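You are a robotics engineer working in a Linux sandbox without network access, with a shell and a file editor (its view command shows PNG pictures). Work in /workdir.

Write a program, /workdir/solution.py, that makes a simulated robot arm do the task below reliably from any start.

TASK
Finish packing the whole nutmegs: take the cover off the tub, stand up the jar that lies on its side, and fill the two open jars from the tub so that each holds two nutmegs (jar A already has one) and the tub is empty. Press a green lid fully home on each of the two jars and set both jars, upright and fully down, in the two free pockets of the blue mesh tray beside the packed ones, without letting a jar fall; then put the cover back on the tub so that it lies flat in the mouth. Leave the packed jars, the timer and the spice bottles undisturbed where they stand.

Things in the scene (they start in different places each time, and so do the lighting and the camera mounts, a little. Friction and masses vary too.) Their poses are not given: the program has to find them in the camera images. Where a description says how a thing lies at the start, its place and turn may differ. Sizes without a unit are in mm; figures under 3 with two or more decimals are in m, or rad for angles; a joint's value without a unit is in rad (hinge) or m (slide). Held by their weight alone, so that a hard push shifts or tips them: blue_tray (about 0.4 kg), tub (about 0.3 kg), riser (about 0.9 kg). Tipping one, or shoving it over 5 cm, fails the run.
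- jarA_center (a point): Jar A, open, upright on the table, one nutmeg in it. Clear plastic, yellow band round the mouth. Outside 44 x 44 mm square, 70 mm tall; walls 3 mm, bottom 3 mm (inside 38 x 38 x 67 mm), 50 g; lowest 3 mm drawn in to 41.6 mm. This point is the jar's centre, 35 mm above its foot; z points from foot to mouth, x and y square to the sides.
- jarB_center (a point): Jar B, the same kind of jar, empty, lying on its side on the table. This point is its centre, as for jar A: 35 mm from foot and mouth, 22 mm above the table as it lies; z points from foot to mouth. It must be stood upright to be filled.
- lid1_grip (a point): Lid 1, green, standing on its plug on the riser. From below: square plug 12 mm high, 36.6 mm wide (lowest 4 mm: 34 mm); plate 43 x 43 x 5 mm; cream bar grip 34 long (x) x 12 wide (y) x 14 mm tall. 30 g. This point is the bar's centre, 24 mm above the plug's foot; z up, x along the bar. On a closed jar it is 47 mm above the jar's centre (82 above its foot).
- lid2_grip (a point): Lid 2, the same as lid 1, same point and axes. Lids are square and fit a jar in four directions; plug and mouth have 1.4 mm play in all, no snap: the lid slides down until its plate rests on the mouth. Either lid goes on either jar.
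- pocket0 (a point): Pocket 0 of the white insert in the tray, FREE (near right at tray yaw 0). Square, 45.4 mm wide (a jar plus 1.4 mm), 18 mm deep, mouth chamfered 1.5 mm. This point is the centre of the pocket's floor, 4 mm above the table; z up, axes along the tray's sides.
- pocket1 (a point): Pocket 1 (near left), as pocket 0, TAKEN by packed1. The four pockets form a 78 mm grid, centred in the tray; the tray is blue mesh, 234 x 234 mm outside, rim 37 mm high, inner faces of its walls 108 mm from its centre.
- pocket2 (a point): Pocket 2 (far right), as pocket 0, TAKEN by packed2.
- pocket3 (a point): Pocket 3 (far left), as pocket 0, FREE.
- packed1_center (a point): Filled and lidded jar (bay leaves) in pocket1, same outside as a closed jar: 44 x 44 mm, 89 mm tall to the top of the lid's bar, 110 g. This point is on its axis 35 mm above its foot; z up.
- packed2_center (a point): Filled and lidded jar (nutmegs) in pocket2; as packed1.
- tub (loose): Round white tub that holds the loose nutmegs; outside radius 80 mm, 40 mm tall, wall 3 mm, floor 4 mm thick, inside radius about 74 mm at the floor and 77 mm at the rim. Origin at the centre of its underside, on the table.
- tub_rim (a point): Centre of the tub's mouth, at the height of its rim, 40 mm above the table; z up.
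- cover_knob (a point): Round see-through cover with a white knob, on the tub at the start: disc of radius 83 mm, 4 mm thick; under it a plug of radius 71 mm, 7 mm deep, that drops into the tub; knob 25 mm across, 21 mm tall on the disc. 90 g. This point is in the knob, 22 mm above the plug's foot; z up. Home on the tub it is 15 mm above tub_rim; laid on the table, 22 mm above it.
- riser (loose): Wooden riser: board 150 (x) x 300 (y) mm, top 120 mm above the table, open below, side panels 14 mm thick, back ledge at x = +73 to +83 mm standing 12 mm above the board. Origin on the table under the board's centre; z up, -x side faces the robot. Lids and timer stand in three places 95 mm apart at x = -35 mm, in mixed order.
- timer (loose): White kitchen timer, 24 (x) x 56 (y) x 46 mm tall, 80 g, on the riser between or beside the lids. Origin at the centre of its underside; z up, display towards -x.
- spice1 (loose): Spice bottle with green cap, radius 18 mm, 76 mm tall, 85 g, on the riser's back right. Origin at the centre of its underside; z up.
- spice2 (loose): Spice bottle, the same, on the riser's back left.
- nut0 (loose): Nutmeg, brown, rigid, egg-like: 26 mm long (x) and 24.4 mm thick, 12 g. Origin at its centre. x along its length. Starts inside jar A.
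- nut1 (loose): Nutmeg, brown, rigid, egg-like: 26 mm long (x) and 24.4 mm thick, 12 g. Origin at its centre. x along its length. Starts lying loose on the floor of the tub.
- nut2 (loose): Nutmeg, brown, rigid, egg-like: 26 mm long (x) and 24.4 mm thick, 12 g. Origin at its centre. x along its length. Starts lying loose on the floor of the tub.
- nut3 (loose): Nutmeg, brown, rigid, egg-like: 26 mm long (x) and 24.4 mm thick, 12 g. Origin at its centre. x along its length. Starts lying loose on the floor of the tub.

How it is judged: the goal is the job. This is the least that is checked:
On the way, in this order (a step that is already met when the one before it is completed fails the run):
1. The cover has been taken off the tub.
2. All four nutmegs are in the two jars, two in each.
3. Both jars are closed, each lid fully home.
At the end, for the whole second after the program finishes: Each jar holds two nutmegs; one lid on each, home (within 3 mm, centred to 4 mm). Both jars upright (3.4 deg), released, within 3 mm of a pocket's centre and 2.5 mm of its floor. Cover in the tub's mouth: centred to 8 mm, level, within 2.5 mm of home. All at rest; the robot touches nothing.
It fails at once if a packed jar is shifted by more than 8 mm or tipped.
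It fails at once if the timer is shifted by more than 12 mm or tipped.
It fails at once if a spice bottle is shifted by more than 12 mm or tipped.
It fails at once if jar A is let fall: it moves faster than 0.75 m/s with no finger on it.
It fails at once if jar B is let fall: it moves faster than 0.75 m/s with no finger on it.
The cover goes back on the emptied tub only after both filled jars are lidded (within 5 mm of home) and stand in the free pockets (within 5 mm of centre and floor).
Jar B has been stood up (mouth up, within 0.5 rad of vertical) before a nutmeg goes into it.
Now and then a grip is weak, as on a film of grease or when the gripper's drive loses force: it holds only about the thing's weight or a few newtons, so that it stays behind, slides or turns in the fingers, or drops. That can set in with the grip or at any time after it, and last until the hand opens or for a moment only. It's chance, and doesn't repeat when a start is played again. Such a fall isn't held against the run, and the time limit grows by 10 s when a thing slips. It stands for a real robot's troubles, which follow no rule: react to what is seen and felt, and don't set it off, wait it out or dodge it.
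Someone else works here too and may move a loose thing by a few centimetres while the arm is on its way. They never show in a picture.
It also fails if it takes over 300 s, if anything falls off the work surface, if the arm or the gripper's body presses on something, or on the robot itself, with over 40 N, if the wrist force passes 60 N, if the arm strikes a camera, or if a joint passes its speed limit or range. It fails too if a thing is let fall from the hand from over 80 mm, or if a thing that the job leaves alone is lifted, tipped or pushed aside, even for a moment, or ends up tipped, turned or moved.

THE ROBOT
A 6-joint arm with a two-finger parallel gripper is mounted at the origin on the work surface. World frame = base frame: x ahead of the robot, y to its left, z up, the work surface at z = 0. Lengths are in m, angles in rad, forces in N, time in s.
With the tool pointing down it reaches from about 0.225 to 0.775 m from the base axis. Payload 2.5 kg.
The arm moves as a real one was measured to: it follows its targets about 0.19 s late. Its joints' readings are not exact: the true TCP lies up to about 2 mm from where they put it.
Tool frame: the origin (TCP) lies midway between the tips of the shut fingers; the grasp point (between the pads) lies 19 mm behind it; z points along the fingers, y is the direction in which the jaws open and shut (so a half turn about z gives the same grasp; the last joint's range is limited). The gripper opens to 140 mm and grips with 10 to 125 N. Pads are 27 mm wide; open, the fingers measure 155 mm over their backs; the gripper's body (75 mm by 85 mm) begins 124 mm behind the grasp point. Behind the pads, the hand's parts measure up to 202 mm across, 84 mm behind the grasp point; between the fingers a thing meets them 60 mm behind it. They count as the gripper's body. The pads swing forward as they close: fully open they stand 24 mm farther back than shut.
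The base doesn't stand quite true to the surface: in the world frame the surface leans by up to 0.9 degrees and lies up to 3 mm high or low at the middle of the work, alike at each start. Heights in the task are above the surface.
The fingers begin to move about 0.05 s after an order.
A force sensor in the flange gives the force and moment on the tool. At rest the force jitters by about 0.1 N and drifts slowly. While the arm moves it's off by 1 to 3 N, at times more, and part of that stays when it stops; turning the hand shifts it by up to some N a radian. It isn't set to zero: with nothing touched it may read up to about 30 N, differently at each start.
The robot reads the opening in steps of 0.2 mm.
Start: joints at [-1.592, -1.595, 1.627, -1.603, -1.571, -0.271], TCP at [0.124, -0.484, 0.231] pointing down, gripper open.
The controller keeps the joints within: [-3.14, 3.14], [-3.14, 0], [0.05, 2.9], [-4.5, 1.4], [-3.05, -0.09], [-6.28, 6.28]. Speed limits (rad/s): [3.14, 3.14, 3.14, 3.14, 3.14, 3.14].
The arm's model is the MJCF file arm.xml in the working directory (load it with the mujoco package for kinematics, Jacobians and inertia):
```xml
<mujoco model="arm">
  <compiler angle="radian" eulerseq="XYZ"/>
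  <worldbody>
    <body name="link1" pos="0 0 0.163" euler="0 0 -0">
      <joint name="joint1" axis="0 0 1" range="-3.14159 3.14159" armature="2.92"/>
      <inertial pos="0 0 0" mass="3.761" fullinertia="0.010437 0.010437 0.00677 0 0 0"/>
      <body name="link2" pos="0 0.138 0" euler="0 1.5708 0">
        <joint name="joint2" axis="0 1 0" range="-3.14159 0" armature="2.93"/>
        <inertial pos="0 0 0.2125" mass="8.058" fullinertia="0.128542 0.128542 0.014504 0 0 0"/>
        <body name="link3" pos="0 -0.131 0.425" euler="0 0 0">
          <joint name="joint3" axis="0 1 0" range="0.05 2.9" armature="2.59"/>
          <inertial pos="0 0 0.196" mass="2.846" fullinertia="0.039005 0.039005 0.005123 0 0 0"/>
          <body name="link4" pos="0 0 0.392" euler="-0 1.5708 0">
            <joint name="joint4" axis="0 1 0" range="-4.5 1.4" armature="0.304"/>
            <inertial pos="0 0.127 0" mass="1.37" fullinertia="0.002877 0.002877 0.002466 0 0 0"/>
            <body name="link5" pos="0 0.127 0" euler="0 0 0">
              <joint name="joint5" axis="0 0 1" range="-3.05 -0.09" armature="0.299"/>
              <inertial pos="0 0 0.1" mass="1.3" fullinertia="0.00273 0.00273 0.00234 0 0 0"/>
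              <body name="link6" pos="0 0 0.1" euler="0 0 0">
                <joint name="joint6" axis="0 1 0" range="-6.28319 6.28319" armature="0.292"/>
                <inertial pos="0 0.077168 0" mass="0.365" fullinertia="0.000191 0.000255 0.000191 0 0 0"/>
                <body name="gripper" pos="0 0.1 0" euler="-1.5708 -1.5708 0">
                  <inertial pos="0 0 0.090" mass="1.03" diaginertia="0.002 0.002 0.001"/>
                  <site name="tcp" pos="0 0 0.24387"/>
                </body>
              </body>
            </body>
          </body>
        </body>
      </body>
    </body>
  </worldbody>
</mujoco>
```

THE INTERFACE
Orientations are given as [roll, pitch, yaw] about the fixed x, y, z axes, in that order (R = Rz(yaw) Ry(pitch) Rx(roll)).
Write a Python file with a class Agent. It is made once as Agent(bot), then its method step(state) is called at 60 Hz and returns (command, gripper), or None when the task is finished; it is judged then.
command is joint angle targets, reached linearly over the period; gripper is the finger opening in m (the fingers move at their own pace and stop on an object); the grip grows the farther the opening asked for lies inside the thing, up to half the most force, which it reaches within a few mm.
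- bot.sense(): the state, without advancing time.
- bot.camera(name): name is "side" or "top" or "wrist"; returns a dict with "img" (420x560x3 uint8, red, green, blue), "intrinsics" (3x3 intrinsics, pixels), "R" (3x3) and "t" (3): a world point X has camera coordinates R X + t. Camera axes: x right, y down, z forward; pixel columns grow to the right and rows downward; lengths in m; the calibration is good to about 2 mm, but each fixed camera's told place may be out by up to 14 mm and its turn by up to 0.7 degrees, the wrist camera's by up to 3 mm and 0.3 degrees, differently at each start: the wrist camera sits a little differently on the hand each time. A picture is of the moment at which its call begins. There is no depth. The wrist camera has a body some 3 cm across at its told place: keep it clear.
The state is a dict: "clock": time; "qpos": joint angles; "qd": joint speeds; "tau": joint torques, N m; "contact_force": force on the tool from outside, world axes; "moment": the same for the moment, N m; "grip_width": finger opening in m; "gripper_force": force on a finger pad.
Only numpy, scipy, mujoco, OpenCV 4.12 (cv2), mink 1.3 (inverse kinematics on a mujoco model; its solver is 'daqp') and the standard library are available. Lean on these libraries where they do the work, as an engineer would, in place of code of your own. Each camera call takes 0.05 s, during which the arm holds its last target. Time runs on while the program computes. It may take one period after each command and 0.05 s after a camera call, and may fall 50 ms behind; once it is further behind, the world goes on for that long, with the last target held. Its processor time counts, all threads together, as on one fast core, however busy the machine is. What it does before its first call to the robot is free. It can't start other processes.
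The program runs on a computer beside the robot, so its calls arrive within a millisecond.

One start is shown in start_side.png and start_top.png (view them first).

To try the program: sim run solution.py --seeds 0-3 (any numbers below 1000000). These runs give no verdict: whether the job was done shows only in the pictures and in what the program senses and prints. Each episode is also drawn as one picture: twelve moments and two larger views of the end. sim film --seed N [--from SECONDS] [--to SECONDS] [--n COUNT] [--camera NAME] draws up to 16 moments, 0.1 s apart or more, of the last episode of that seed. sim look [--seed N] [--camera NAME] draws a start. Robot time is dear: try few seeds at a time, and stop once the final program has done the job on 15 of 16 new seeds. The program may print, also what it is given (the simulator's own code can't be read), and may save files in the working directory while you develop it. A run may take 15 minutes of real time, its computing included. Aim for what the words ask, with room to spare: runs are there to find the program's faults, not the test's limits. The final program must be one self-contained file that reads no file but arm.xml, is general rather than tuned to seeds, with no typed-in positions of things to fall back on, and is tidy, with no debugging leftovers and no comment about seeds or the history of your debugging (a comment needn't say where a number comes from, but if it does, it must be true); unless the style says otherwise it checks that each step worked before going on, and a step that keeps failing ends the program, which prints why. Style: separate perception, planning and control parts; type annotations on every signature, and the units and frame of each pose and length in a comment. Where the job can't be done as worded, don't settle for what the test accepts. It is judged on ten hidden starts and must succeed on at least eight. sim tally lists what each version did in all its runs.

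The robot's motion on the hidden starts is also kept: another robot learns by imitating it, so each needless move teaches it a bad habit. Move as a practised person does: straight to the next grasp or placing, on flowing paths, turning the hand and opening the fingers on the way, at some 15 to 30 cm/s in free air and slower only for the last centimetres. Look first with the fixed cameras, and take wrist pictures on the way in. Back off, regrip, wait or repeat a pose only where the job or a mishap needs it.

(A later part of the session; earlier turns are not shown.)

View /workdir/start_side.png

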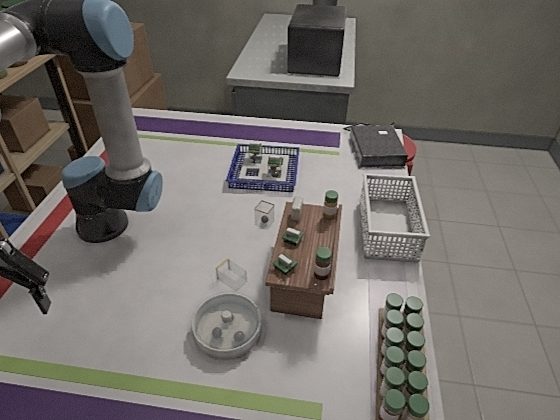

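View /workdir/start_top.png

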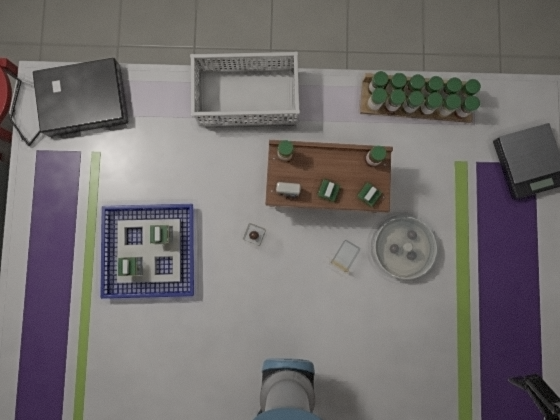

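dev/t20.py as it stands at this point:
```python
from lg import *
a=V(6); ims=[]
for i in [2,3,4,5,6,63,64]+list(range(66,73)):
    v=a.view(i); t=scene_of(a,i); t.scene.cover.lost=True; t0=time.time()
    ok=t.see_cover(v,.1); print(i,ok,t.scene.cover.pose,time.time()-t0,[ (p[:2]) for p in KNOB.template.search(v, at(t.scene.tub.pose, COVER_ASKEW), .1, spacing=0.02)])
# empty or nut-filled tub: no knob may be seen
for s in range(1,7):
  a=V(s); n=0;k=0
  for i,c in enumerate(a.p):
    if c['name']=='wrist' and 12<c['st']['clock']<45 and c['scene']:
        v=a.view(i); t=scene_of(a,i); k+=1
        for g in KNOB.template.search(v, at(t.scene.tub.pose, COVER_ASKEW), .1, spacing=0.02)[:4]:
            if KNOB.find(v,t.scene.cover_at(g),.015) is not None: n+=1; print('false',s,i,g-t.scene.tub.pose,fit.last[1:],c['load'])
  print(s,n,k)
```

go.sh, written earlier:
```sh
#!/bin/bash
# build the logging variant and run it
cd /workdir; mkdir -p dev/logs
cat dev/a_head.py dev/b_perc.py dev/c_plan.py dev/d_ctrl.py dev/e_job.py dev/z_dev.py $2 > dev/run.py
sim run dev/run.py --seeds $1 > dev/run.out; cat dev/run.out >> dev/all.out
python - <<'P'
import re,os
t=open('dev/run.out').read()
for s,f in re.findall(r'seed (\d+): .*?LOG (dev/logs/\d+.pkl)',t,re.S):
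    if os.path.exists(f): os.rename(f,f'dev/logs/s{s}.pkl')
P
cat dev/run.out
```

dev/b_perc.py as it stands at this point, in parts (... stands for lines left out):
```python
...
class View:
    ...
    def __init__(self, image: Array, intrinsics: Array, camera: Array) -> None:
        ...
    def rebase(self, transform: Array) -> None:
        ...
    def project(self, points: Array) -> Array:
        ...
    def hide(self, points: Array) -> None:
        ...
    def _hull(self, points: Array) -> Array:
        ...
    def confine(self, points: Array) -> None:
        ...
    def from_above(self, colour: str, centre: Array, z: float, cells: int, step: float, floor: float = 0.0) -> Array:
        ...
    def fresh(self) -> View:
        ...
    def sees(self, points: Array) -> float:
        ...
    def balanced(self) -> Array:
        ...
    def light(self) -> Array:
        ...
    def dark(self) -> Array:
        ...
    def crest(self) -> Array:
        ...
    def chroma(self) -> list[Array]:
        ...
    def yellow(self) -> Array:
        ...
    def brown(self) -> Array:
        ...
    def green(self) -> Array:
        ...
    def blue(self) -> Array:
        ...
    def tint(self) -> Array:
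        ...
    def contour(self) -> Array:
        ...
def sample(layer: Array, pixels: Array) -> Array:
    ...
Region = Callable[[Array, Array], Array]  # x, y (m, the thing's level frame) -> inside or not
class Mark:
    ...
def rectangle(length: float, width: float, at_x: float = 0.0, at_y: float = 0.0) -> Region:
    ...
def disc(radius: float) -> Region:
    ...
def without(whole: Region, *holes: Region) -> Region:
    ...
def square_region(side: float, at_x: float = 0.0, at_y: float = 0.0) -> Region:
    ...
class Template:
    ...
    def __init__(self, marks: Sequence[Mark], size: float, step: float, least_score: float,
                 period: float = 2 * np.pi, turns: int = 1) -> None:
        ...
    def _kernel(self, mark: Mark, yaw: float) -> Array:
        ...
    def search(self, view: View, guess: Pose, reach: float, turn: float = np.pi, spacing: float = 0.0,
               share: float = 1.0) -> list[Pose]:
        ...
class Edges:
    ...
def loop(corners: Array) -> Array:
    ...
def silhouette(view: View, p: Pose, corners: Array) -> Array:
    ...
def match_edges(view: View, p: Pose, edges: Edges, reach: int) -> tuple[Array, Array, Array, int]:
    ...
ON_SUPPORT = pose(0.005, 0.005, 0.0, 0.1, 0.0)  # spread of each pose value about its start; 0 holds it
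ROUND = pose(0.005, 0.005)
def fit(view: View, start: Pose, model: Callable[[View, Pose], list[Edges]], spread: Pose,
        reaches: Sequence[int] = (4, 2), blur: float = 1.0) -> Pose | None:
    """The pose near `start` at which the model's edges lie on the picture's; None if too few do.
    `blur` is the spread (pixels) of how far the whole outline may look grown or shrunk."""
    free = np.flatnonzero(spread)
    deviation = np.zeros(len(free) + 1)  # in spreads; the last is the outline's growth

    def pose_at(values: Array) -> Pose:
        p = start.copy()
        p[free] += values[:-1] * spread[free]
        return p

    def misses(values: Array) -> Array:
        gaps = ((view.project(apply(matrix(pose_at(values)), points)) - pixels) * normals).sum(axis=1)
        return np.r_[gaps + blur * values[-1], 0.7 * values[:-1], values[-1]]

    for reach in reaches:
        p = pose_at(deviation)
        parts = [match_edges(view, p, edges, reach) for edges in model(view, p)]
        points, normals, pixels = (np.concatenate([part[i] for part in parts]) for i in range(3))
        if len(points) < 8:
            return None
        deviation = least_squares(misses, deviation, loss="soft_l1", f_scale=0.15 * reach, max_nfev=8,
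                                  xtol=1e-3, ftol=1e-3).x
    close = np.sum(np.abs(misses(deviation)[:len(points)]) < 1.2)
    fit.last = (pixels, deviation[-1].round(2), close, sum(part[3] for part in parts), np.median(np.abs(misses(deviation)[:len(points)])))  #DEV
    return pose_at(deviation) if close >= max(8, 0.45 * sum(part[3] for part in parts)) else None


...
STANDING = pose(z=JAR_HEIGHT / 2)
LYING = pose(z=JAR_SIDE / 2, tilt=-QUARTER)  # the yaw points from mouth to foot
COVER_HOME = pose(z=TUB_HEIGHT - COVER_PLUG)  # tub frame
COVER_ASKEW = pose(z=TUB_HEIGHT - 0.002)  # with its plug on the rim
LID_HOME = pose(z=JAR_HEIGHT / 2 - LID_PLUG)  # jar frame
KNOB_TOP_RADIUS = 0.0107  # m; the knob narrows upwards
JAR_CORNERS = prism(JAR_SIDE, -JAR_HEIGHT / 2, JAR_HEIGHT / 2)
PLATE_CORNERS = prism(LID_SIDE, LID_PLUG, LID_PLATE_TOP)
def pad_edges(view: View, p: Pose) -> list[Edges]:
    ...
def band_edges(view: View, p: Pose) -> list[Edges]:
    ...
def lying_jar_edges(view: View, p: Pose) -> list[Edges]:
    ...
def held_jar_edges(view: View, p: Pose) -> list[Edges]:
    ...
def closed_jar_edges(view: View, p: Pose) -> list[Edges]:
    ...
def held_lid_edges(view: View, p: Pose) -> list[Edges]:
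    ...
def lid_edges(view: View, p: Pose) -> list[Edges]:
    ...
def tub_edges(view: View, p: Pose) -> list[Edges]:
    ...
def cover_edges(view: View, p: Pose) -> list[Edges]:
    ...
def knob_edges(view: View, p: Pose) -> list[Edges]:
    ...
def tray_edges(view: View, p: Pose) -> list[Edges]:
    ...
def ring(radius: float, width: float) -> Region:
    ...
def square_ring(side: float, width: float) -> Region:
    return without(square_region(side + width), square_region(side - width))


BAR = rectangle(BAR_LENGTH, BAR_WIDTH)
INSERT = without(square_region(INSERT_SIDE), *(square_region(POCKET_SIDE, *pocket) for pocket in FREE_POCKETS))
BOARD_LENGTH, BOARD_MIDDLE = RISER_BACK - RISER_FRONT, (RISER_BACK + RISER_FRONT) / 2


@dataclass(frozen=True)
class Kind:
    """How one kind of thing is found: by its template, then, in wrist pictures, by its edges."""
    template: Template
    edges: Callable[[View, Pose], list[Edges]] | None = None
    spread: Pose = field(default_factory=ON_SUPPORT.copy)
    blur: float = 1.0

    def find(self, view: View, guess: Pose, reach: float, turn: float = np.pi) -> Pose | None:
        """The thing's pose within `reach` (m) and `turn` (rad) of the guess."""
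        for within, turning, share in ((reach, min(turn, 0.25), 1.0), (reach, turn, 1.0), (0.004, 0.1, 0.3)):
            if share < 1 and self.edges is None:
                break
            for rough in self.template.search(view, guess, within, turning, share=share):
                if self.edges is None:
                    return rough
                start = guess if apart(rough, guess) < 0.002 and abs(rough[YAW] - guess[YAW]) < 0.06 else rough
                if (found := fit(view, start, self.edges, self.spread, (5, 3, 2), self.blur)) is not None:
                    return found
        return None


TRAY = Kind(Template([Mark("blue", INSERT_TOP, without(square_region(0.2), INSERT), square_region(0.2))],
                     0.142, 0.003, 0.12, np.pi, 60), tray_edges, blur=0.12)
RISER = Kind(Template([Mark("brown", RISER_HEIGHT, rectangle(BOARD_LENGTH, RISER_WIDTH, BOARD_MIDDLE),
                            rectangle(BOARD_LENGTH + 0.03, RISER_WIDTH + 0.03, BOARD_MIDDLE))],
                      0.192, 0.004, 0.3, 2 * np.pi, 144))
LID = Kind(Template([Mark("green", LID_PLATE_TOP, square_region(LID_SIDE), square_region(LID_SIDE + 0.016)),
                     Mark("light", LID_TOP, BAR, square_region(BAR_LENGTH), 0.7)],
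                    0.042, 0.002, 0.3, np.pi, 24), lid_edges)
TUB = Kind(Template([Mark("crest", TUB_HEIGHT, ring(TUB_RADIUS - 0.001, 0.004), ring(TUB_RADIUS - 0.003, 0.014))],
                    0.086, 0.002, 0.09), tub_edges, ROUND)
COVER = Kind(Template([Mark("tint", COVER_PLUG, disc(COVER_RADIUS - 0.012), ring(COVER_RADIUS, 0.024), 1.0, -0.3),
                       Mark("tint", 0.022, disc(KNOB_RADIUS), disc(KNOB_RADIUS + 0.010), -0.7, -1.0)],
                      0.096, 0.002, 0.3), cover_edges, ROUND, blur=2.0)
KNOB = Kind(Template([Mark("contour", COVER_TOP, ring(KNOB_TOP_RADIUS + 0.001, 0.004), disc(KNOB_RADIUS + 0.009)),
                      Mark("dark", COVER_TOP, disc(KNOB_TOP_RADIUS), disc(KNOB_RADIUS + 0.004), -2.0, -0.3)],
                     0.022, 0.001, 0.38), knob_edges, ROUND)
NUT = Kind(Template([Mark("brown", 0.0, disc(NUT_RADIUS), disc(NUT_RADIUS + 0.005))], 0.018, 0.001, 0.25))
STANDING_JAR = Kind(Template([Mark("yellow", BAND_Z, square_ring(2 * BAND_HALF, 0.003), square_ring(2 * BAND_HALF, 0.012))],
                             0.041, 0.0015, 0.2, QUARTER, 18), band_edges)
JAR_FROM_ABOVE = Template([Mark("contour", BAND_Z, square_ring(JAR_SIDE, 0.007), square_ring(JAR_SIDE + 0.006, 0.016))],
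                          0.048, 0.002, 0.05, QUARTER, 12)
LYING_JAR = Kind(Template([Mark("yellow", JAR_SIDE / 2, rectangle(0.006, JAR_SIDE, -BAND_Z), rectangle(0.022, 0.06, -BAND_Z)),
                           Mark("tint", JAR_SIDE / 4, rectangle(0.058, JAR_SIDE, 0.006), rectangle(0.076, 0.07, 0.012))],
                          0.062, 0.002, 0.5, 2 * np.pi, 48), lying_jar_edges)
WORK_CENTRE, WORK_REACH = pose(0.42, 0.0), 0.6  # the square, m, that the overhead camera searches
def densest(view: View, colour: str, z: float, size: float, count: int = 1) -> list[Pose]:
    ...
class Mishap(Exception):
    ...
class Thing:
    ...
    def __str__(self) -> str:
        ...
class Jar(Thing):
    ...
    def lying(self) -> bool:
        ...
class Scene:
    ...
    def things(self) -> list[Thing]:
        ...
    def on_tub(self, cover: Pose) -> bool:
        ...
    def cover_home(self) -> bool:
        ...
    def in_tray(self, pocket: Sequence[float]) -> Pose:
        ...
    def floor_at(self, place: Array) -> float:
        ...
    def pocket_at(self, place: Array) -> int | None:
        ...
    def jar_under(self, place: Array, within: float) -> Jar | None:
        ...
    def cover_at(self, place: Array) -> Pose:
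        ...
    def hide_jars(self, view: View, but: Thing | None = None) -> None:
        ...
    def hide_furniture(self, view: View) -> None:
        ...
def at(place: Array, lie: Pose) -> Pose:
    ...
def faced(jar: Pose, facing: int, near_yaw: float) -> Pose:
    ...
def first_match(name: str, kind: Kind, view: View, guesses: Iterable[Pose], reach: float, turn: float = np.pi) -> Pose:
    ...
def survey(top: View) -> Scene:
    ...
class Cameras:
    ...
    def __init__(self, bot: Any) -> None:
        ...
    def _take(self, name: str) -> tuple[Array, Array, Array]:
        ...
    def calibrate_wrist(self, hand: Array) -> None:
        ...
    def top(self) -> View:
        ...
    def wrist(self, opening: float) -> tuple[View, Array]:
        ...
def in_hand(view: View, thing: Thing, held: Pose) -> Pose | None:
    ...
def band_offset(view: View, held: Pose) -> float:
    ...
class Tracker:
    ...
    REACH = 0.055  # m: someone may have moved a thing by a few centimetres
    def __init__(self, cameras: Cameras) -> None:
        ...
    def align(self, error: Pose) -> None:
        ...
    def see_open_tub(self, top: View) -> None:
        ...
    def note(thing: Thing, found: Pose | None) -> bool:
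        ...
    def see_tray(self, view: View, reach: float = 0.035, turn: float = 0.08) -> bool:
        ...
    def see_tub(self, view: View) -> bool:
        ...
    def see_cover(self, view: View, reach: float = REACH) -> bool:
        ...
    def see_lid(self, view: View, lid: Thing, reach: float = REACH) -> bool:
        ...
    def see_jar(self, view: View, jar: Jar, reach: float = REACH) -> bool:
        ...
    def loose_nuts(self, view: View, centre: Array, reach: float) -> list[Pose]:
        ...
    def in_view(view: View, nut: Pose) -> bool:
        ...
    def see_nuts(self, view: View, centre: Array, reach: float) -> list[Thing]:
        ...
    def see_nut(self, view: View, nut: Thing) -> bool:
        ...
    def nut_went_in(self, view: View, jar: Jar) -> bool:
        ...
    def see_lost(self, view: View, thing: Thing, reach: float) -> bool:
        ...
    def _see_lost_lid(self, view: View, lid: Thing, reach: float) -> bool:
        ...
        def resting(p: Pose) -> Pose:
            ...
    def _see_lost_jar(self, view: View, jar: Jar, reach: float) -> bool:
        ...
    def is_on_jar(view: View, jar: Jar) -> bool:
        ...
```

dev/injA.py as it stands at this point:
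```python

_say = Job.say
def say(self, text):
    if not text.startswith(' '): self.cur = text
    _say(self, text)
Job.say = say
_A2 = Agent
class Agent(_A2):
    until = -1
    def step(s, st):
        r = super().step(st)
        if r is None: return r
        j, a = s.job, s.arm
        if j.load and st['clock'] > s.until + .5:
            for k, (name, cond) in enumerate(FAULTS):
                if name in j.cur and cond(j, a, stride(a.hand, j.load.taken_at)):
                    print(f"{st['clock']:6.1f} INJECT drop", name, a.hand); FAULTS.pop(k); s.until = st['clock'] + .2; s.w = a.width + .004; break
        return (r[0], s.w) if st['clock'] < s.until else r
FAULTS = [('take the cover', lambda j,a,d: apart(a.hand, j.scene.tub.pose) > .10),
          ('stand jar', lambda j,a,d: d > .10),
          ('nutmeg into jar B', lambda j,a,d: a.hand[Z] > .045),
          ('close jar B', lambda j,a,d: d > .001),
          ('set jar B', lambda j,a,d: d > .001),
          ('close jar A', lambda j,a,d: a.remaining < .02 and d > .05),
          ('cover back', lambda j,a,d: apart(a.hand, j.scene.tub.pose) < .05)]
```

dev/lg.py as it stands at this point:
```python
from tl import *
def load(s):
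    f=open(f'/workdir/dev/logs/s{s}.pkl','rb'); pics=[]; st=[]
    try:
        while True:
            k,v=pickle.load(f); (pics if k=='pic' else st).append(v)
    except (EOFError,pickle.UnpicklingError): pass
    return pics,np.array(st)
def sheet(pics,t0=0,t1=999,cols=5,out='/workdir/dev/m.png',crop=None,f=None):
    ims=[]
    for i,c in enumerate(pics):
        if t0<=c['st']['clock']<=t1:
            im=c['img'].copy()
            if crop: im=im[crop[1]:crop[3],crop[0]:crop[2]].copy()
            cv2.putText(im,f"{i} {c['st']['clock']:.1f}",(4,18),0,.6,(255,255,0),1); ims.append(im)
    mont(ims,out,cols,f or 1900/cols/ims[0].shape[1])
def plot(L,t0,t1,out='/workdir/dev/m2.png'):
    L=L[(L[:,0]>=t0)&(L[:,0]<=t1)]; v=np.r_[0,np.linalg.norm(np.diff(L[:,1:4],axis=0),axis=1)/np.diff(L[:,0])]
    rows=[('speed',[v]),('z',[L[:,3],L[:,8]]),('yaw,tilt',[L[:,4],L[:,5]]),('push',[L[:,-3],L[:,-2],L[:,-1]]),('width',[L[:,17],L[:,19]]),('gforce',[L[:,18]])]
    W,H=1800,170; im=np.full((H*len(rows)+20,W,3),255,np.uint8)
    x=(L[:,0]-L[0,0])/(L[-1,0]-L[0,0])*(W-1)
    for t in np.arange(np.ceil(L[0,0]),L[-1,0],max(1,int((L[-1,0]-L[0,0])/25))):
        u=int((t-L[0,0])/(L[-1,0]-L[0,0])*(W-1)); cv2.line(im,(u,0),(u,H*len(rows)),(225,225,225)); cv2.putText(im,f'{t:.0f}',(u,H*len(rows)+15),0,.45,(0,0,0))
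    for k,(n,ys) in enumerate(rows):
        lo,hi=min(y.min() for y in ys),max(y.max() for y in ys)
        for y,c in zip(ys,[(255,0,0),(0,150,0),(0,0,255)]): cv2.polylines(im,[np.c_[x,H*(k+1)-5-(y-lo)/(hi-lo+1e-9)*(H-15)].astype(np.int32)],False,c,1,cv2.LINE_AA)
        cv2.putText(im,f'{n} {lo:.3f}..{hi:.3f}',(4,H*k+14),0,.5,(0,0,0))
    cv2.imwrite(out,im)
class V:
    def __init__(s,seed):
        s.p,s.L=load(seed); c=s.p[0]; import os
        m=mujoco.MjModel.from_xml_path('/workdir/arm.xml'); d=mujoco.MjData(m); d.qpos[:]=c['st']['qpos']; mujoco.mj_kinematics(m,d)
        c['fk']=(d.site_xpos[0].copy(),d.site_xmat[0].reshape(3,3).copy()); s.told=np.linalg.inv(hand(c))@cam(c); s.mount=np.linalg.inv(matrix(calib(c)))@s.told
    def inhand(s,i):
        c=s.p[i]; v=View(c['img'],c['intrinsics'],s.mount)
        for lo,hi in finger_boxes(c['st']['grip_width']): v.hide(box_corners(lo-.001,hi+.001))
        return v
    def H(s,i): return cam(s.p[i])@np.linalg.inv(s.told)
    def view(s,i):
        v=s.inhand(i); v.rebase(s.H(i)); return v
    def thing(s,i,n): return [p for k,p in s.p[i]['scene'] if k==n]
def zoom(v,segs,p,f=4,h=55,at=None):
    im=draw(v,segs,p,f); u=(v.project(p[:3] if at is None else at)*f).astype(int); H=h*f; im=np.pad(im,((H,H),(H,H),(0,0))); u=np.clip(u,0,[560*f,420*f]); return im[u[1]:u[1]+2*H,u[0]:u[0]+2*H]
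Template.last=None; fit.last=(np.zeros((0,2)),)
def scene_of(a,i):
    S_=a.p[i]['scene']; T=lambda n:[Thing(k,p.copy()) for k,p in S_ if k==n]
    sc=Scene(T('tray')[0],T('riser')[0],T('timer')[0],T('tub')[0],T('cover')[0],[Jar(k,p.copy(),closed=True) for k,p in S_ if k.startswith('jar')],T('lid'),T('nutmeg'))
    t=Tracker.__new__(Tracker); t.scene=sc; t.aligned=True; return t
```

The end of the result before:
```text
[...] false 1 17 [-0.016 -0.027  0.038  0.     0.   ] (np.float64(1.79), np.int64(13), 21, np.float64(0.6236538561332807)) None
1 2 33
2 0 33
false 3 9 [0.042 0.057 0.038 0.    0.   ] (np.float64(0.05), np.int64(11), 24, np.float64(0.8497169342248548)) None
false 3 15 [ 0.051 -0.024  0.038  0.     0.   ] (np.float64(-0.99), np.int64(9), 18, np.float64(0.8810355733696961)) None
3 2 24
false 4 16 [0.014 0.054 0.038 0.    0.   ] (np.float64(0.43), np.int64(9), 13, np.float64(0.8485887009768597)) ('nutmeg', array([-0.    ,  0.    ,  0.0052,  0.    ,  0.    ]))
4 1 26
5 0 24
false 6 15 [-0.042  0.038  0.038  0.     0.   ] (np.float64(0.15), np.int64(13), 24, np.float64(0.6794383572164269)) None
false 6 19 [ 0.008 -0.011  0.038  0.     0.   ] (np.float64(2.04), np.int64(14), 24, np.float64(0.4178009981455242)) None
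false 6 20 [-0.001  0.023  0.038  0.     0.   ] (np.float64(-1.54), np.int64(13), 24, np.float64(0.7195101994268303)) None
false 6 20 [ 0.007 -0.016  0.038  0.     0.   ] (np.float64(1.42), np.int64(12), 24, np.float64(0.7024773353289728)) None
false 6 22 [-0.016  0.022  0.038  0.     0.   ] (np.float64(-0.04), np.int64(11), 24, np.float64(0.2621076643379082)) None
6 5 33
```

```bash
cd /workdir/dev; python - <<'E'
s=open('b_perc.py').read()
s=s.replace('''reaches: Sequence[int] = (4, 2), blur: float = 1.0) -> Pose | None:
    """The pose near `start` at which the model's edges lie on the picture's; None if too few do.
''','''reaches: Sequence[int] = (4, 2), blur: float = 1.0, share: float = 0.45) -> Pose | None:
    """The pose near `start` at which the model's edges lie on the picture's; None if less than a `share` do.
''')
s=s.replace("max(8, 0.45 * sum(","max(8, share * sum(")
s=s.replace("    blur: float = 1.0\n\n    def find","    blur: float = 1.0\n    share: float = 0.45\n\n    def find")
s=s.replace("(5, 3, 2), self.blur))","(5, 3, 2), self.blur, self.share))")
s=s.replace("0.38), knob_edges, ROUND)","0.38), knob_edges, ROUND, share=0.68)")
open('b_perc.py','w').write(s)
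E
python t20.py | cut -c1-100
cp inj_base.py injB.py; cat >> injB.py <<'E'
FAULTS = [('nutmeg into jar B', lambda j,a,d: apart(a.hand, j.scene.tub.pose) > .11),
          ('nutmeg into jar A', lambda j,a,d: a.remaining < .035 and d > .05),
          ('close jar B', lambda j,a,d: d > .13),
          ('set jar A', lambda j,a,d: a.hand[Z] > .075),
          ('cover back', lambda j,a,d: apart(a.hand, j.scene.tub.pose) < .06)]
E
./go.sh 7 dev/injB.py | grep -v -e "look [0-9]* \[" -e grip\ [0-9] -e brown -e band
```

```text
2 True [ 0.4597 -0.2602  0.033   0.      0.    ] 0.01960897445678711 [array([ 0.459, -0.264])]
3 True [ 0.462  -0.2593  0.033   0.      0.    ] 0.014696359634399414 [array([ 0.4624, -0.2626])]
4 False [ 0.3175 -0.3695  0.      0.      0.    ] 0.07405924797058105 [array([ 0.3992, -0.319 ]), ar
5 True [ 0.3448 -0.3534  0.02   -2.4692  0.2699] 0.019049644470214844 []
6 True [ 0.3445 -0.353   0.02   -2.4728  0.2698] 0.016748666763305664 [array([ 0.4012, -0.259 ])]
63 True [ 0.3059 -0.3764  0.      0.      0.    ] 0.015666723251342773 []
64 True [ 0.3055 -0.3765  0.      0.      0.    ] 0.016214847564697266 []
66 False [ 0.3055 -0.3765  0.      0.      0.    ] 0.015341043472290039 []
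67 False [ 0.4619 -0.2599  0.033   0.      0.    ] 0.009527921676635742 []
68 True [ 0.4509 -0.2779  0.038   0.      0.    ] 0.022029876708984375 [array([ 0.451 , -0.2781])]
69 True [ 0.4495 -0.2762  0.038   0.      0.    ] 0.022443294525146484 [array([ 0.45  , -0.2761])]
70 True [ 0.4496 -0.2763  0.038   0.      0.    ] 0.02378559112548828 [array([ 0.45  , -0.2761])]
71 True [ 0.451  -0.2778  0.038   0.      0.    ] 0.02347874641418457 [array([ 0.451 , -0.2781])]
72 True [ 0.4495 -0.2763  0.038   0.      0.    ] 0.01909780502319336 [array([ 0.45  , -0.2761])]
1 0 33
2 0 33
3 0 24
false 4 16 [0.014 0.054 0.038 0.    0.   ] (np.float64(0.43), np.int64(9), 13, np.float64(0.84858870
4 1 26
5 0 24
6 0 33
seed 7: ran (42.85 s, 0.17 s of it while the program computed)
  peaks (forces smoothed over 0.04 s; joint_speed as a share of its limit): {'wrist_N': 56.62, 'joint_speed': 0.56}
  printed:
    LOG dev/logs/75770673.pkl
       0.0 s  take the cover off
       touch [0.  0.  0.2 0.1 0.1]
       4.9 s  look into the tub
       4.9 s  stand jar B up
       look 111 False
       touch [-0.  -0.  -1.  -0.   0.1]
      10.8 s  put a nutmeg into jar B
      14.2 INJECT drop nutmeg into jar B [ 0.4009 -0.1363  0.0797 -0.2619 -0.0003]
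      14.3 s    the grip on the nutmeg has gone weak
      14.5 s  put the nutmeg down
      14.6 s    the nutmeg slipped out
      14.7 s  find the nutmeg
      15.9 s  put a nutmeg into jar B
      19.4 s  put a nutmeg into jar A
      22.9 INJECT drop nutmeg into jar A [ 0.4694 -0.113   0.1121 -0.2617 -0.0005]
      23.2 s    the nutmeg slipped out
      23.3 s  find the nutmeg
      24.6 s    it is nowhere but in jar A
      24.6 s  put a nutmeg into jar B
      29.1 s  close jar B
      32.1 INJECT drop close jar B [ 0.5108  0.0007  0.1872 -0.0801  0.    ]
      32.1 s    the grip on the lid has gone weak
      32.4 s  put the lid down
      32.4 s    the lid slipped out
      32.5 s  find the lid
      32.5 s  close jar B
       replan
      33.9 s    the hand bumped into something
      34.4 s  close jar B
      35.0 s    the hand bumped into something
      35.3 s  close jar B
      36.1 s    the hand bumped into something
      36.7 s  close jar B
      37.4 s    the hand bumped into something
      37.9 s  close jar B
      38.6 s    the hand bumped into something
      39.2 s  close jar B
      39.9 s    the hand bumped into something
      40.4 s  close jar B
      41.1 s    the hand bumped into something
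      41.5 s  giving up: could not close jar B in 8 tries, the last because the hand bumped into something
seed 7 drawn, picture: /workdir/pics/film_44_7.png
1 run
```

```bash
cd /workdir/dev; tail -45 run.out | head -32; cat > t20.py <<'E'
from lg import *
p,L=load(7); sheet(p,31,36,4)
for c in p:
    if 31<c['st']['clock']<36: print(c['st']['clock'],[q for k,q in c['scene'] if k in('lid','riser')])
print(L[(L[:,0]>32)&(L[:,0]<35.2)][::8,[0,1,2,3,4,-3,-2,-1]])
E
python t20.py
```

View /workdir/dev/m.png

```text
       look 114 [ 0.2 -3.7  0.   0.   0. ]
       look 27 [0.3 0.1 0.  0.  0. ]
       grip 23.6 34.8
       look 114 [ 0.5 -0.2  0.   0.   0. ]
      22.9 INJECT drop nutmeg into jar A [ 0.4694 -0.113   0.1121 -0.2617 -0.0005]
       look 26 [0.1 0.3 0.  0.  0. ]
      23.2 s    the nutmeg slipped out
      23.3 s  find the nutmeg
      24.6 s    it is nowhere but in jar A
      24.6 s  put a nutmeg into jar B
       look 111 [0.1 2.4 0.  0.  0. ]
       look 27 [-0.1  0.2  0.   0.   0. ]
       grip 22.9 14.7
       look 111 [0.6 1.  0.  0.  0. ]
       look 26 [0.4 0.5 0.  0.  0. ]
      29.1 s  close jar B
       brown 0.875
       look 115 [4.  1.1 0.  0.6 0. ]
       look 27 [  0.2  -0.7   0.  -10.2   0. ]
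       grip 10.5 24.1
      32.1 INJECT drop close jar B [ 0.5108  0.0007  0.1872 -0.0801  0.    ]
      32.1 s    the grip on the lid has gone weak
      32.4 s  put the lid down
      32.4 s    the lid slipped out
      32.5 s  find the lid
      32.5 s  close jar B
       look 112 [   2.9   26.3    0.  -251.3    0. ]
       replan
       look 25 [ 0.9  2.5  0.  -3.4  0. ]
      33.9 s    the hand bumped into something
      34.4 s  close jar B
      35.0 s    the hand bumped into something
32.35 [array([ 0.6322, -0.1729,  0.    ,  0.    ,  0.    ]), array([ 0.5992, -0.2639,  0.12  , -0.3927,  0.    ]), array([ 0.6054, -0.0795,  0.12  , -0.0096,  0.    ])]
32.55 [array([ 0.6322, -0.1729,  0.    ,  0.    ,  0.    ]), array([ 0.5992, -0.2639,  0.12  , -0.3927,  0.    ]), array([ 0.4682,  0.0361,  0.    , -0.1153,  0.    ])]
33.1 [array([ 0.6322, -0.1729,  0.    ,  0.    ,  0.    ]), array([ 0.5992, -0.2639,  0.12  , -0.3927,  0.    ]), array([ 0.4574,  0.1128,  0.    , -0.0693,  0.    ])]
33.5833 [array([ 0.6322, -0.1729,  0.    ,  0.    ,  0.    ]), array([ 0.5992, -0.2639,  0.12  , -0.3927,  0.    ]), array([ 0.4603,  0.1391,  0.    , -0.3207,  0.    ])]
[[ 32.0167   0.5246  -0.0109   0.1874  -0.0685  -0.738    0.0392  -1.1661]
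 [ 32.15     0.4971   0.0123   0.187   -0.0919  -0.4988  -0.1096  -0.7306]
 [ 32.2833   0.4731   0.0324   0.1867  -0.1114  -1.0781   2.1251  -1.0977]
 [ 32.4667   0.4682   0.0359   0.1863  -0.1156   1.359   -0.0636   0.7629]
 [ 32.65     0.4685   0.0355   0.1858  -0.1157   1.7415  -1.0656   0.5001]
 [ 32.7833   0.4684   0.0368   0.184   -0.1154  -0.5284  -1.5269   1.0775]
 [ 32.9167   0.4676   0.0452   0.1727  -0.1127  -0.1651  -0.6719   0.9616]
 [ 33.05     0.4655   0.0626   0.149   -0.1042  -1.8202   1.1479  -0.1348]
 [ 33.2333   0.4614   0.0894   0.1118  -0.0895  -0.1823  -0.2253  -1.7193]
 [ 33.3667   0.4607   0.1096   0.0936  -0.1397   1.2184  -1.192   -1.75  ]
 [ 33.5      0.4609   0.1302   0.0758  -0.2414   2.0149   1.1159   1.4258]
 [ 33.6833   0.4604   0.1396   0.047   -0.3192  -1.1825   0.6935  -0.6719]
 [ 33.8167   0.4609   0.1409   0.0333  -0.3259  -1.5055  -1.2888   0.197 ]
 [ 33.95     0.4628   0.1417   0.0252  -0.3249 -16.6705  -1.6696  70.4425]
 [ 34.0833   0.4633   0.1418   0.0264  -0.3253   3.3349   1.3106  14.833 ]
 [ 34.2167   0.4624   0.1418   0.0269  -0.3256  10.4022   1.639  -39.5308]
 [ 34.35     0.4621   0.1417   0.027   -0.3257  -0.4504  -0.5843  -6.3569]
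 [ 34.4833   0.462    0.1417   0.027   -0.3256  -0.1935   0.0406  -1.7782]
 [ 34.6167   0.4612   0.1416   0.0288  -0.3256  -1.7857  -0.0371  -6.6318]
 [ 34.75     0.4612   0.1416   0.0424  -0.3257  -0.9303  -0.1359  -3.511 ]
 [ 34.8833   0.4622   0.1417   0.0473  -0.3244   0.8583   0.193    2.8528]
 [ 35.0167   0.4613   0.1417   0.0314  -0.3241  -0.1995   0.0627   6.0374]
 [ 35.15     0.4611   0.1416   0.0252  -0.3242  -0.2875  -0.444   -1.1789]]
```

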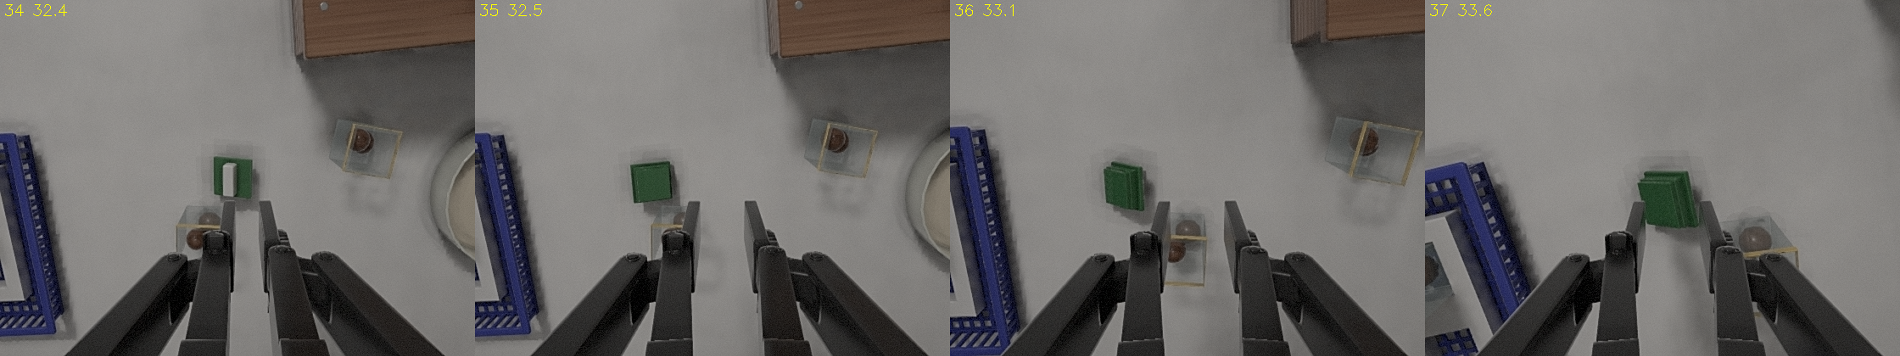

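```bash
cd /workdir/dev; cat > t20.py <<'E'
from lg import *
a=V(7); ims=[]
for i,c in enumerate(a.p):
    if c['name']=='wrist' and 22<c['st']['clock']<34:
        v=a.view(i); j=a.thing(i,'jar A')[0]; im=zoom(v,[],j,4,50).copy(); cv2.putText(im,f"{i} {c['st']['clock']:.1f}",(4,18),0,.6,(255,255,0),1); ims.append(np.clip(im*1.4,0,255).astype(np.uint8))
mont(ims,'m.png',5,.95)
E
python t20.py
```

View /workdir/dev/m.png

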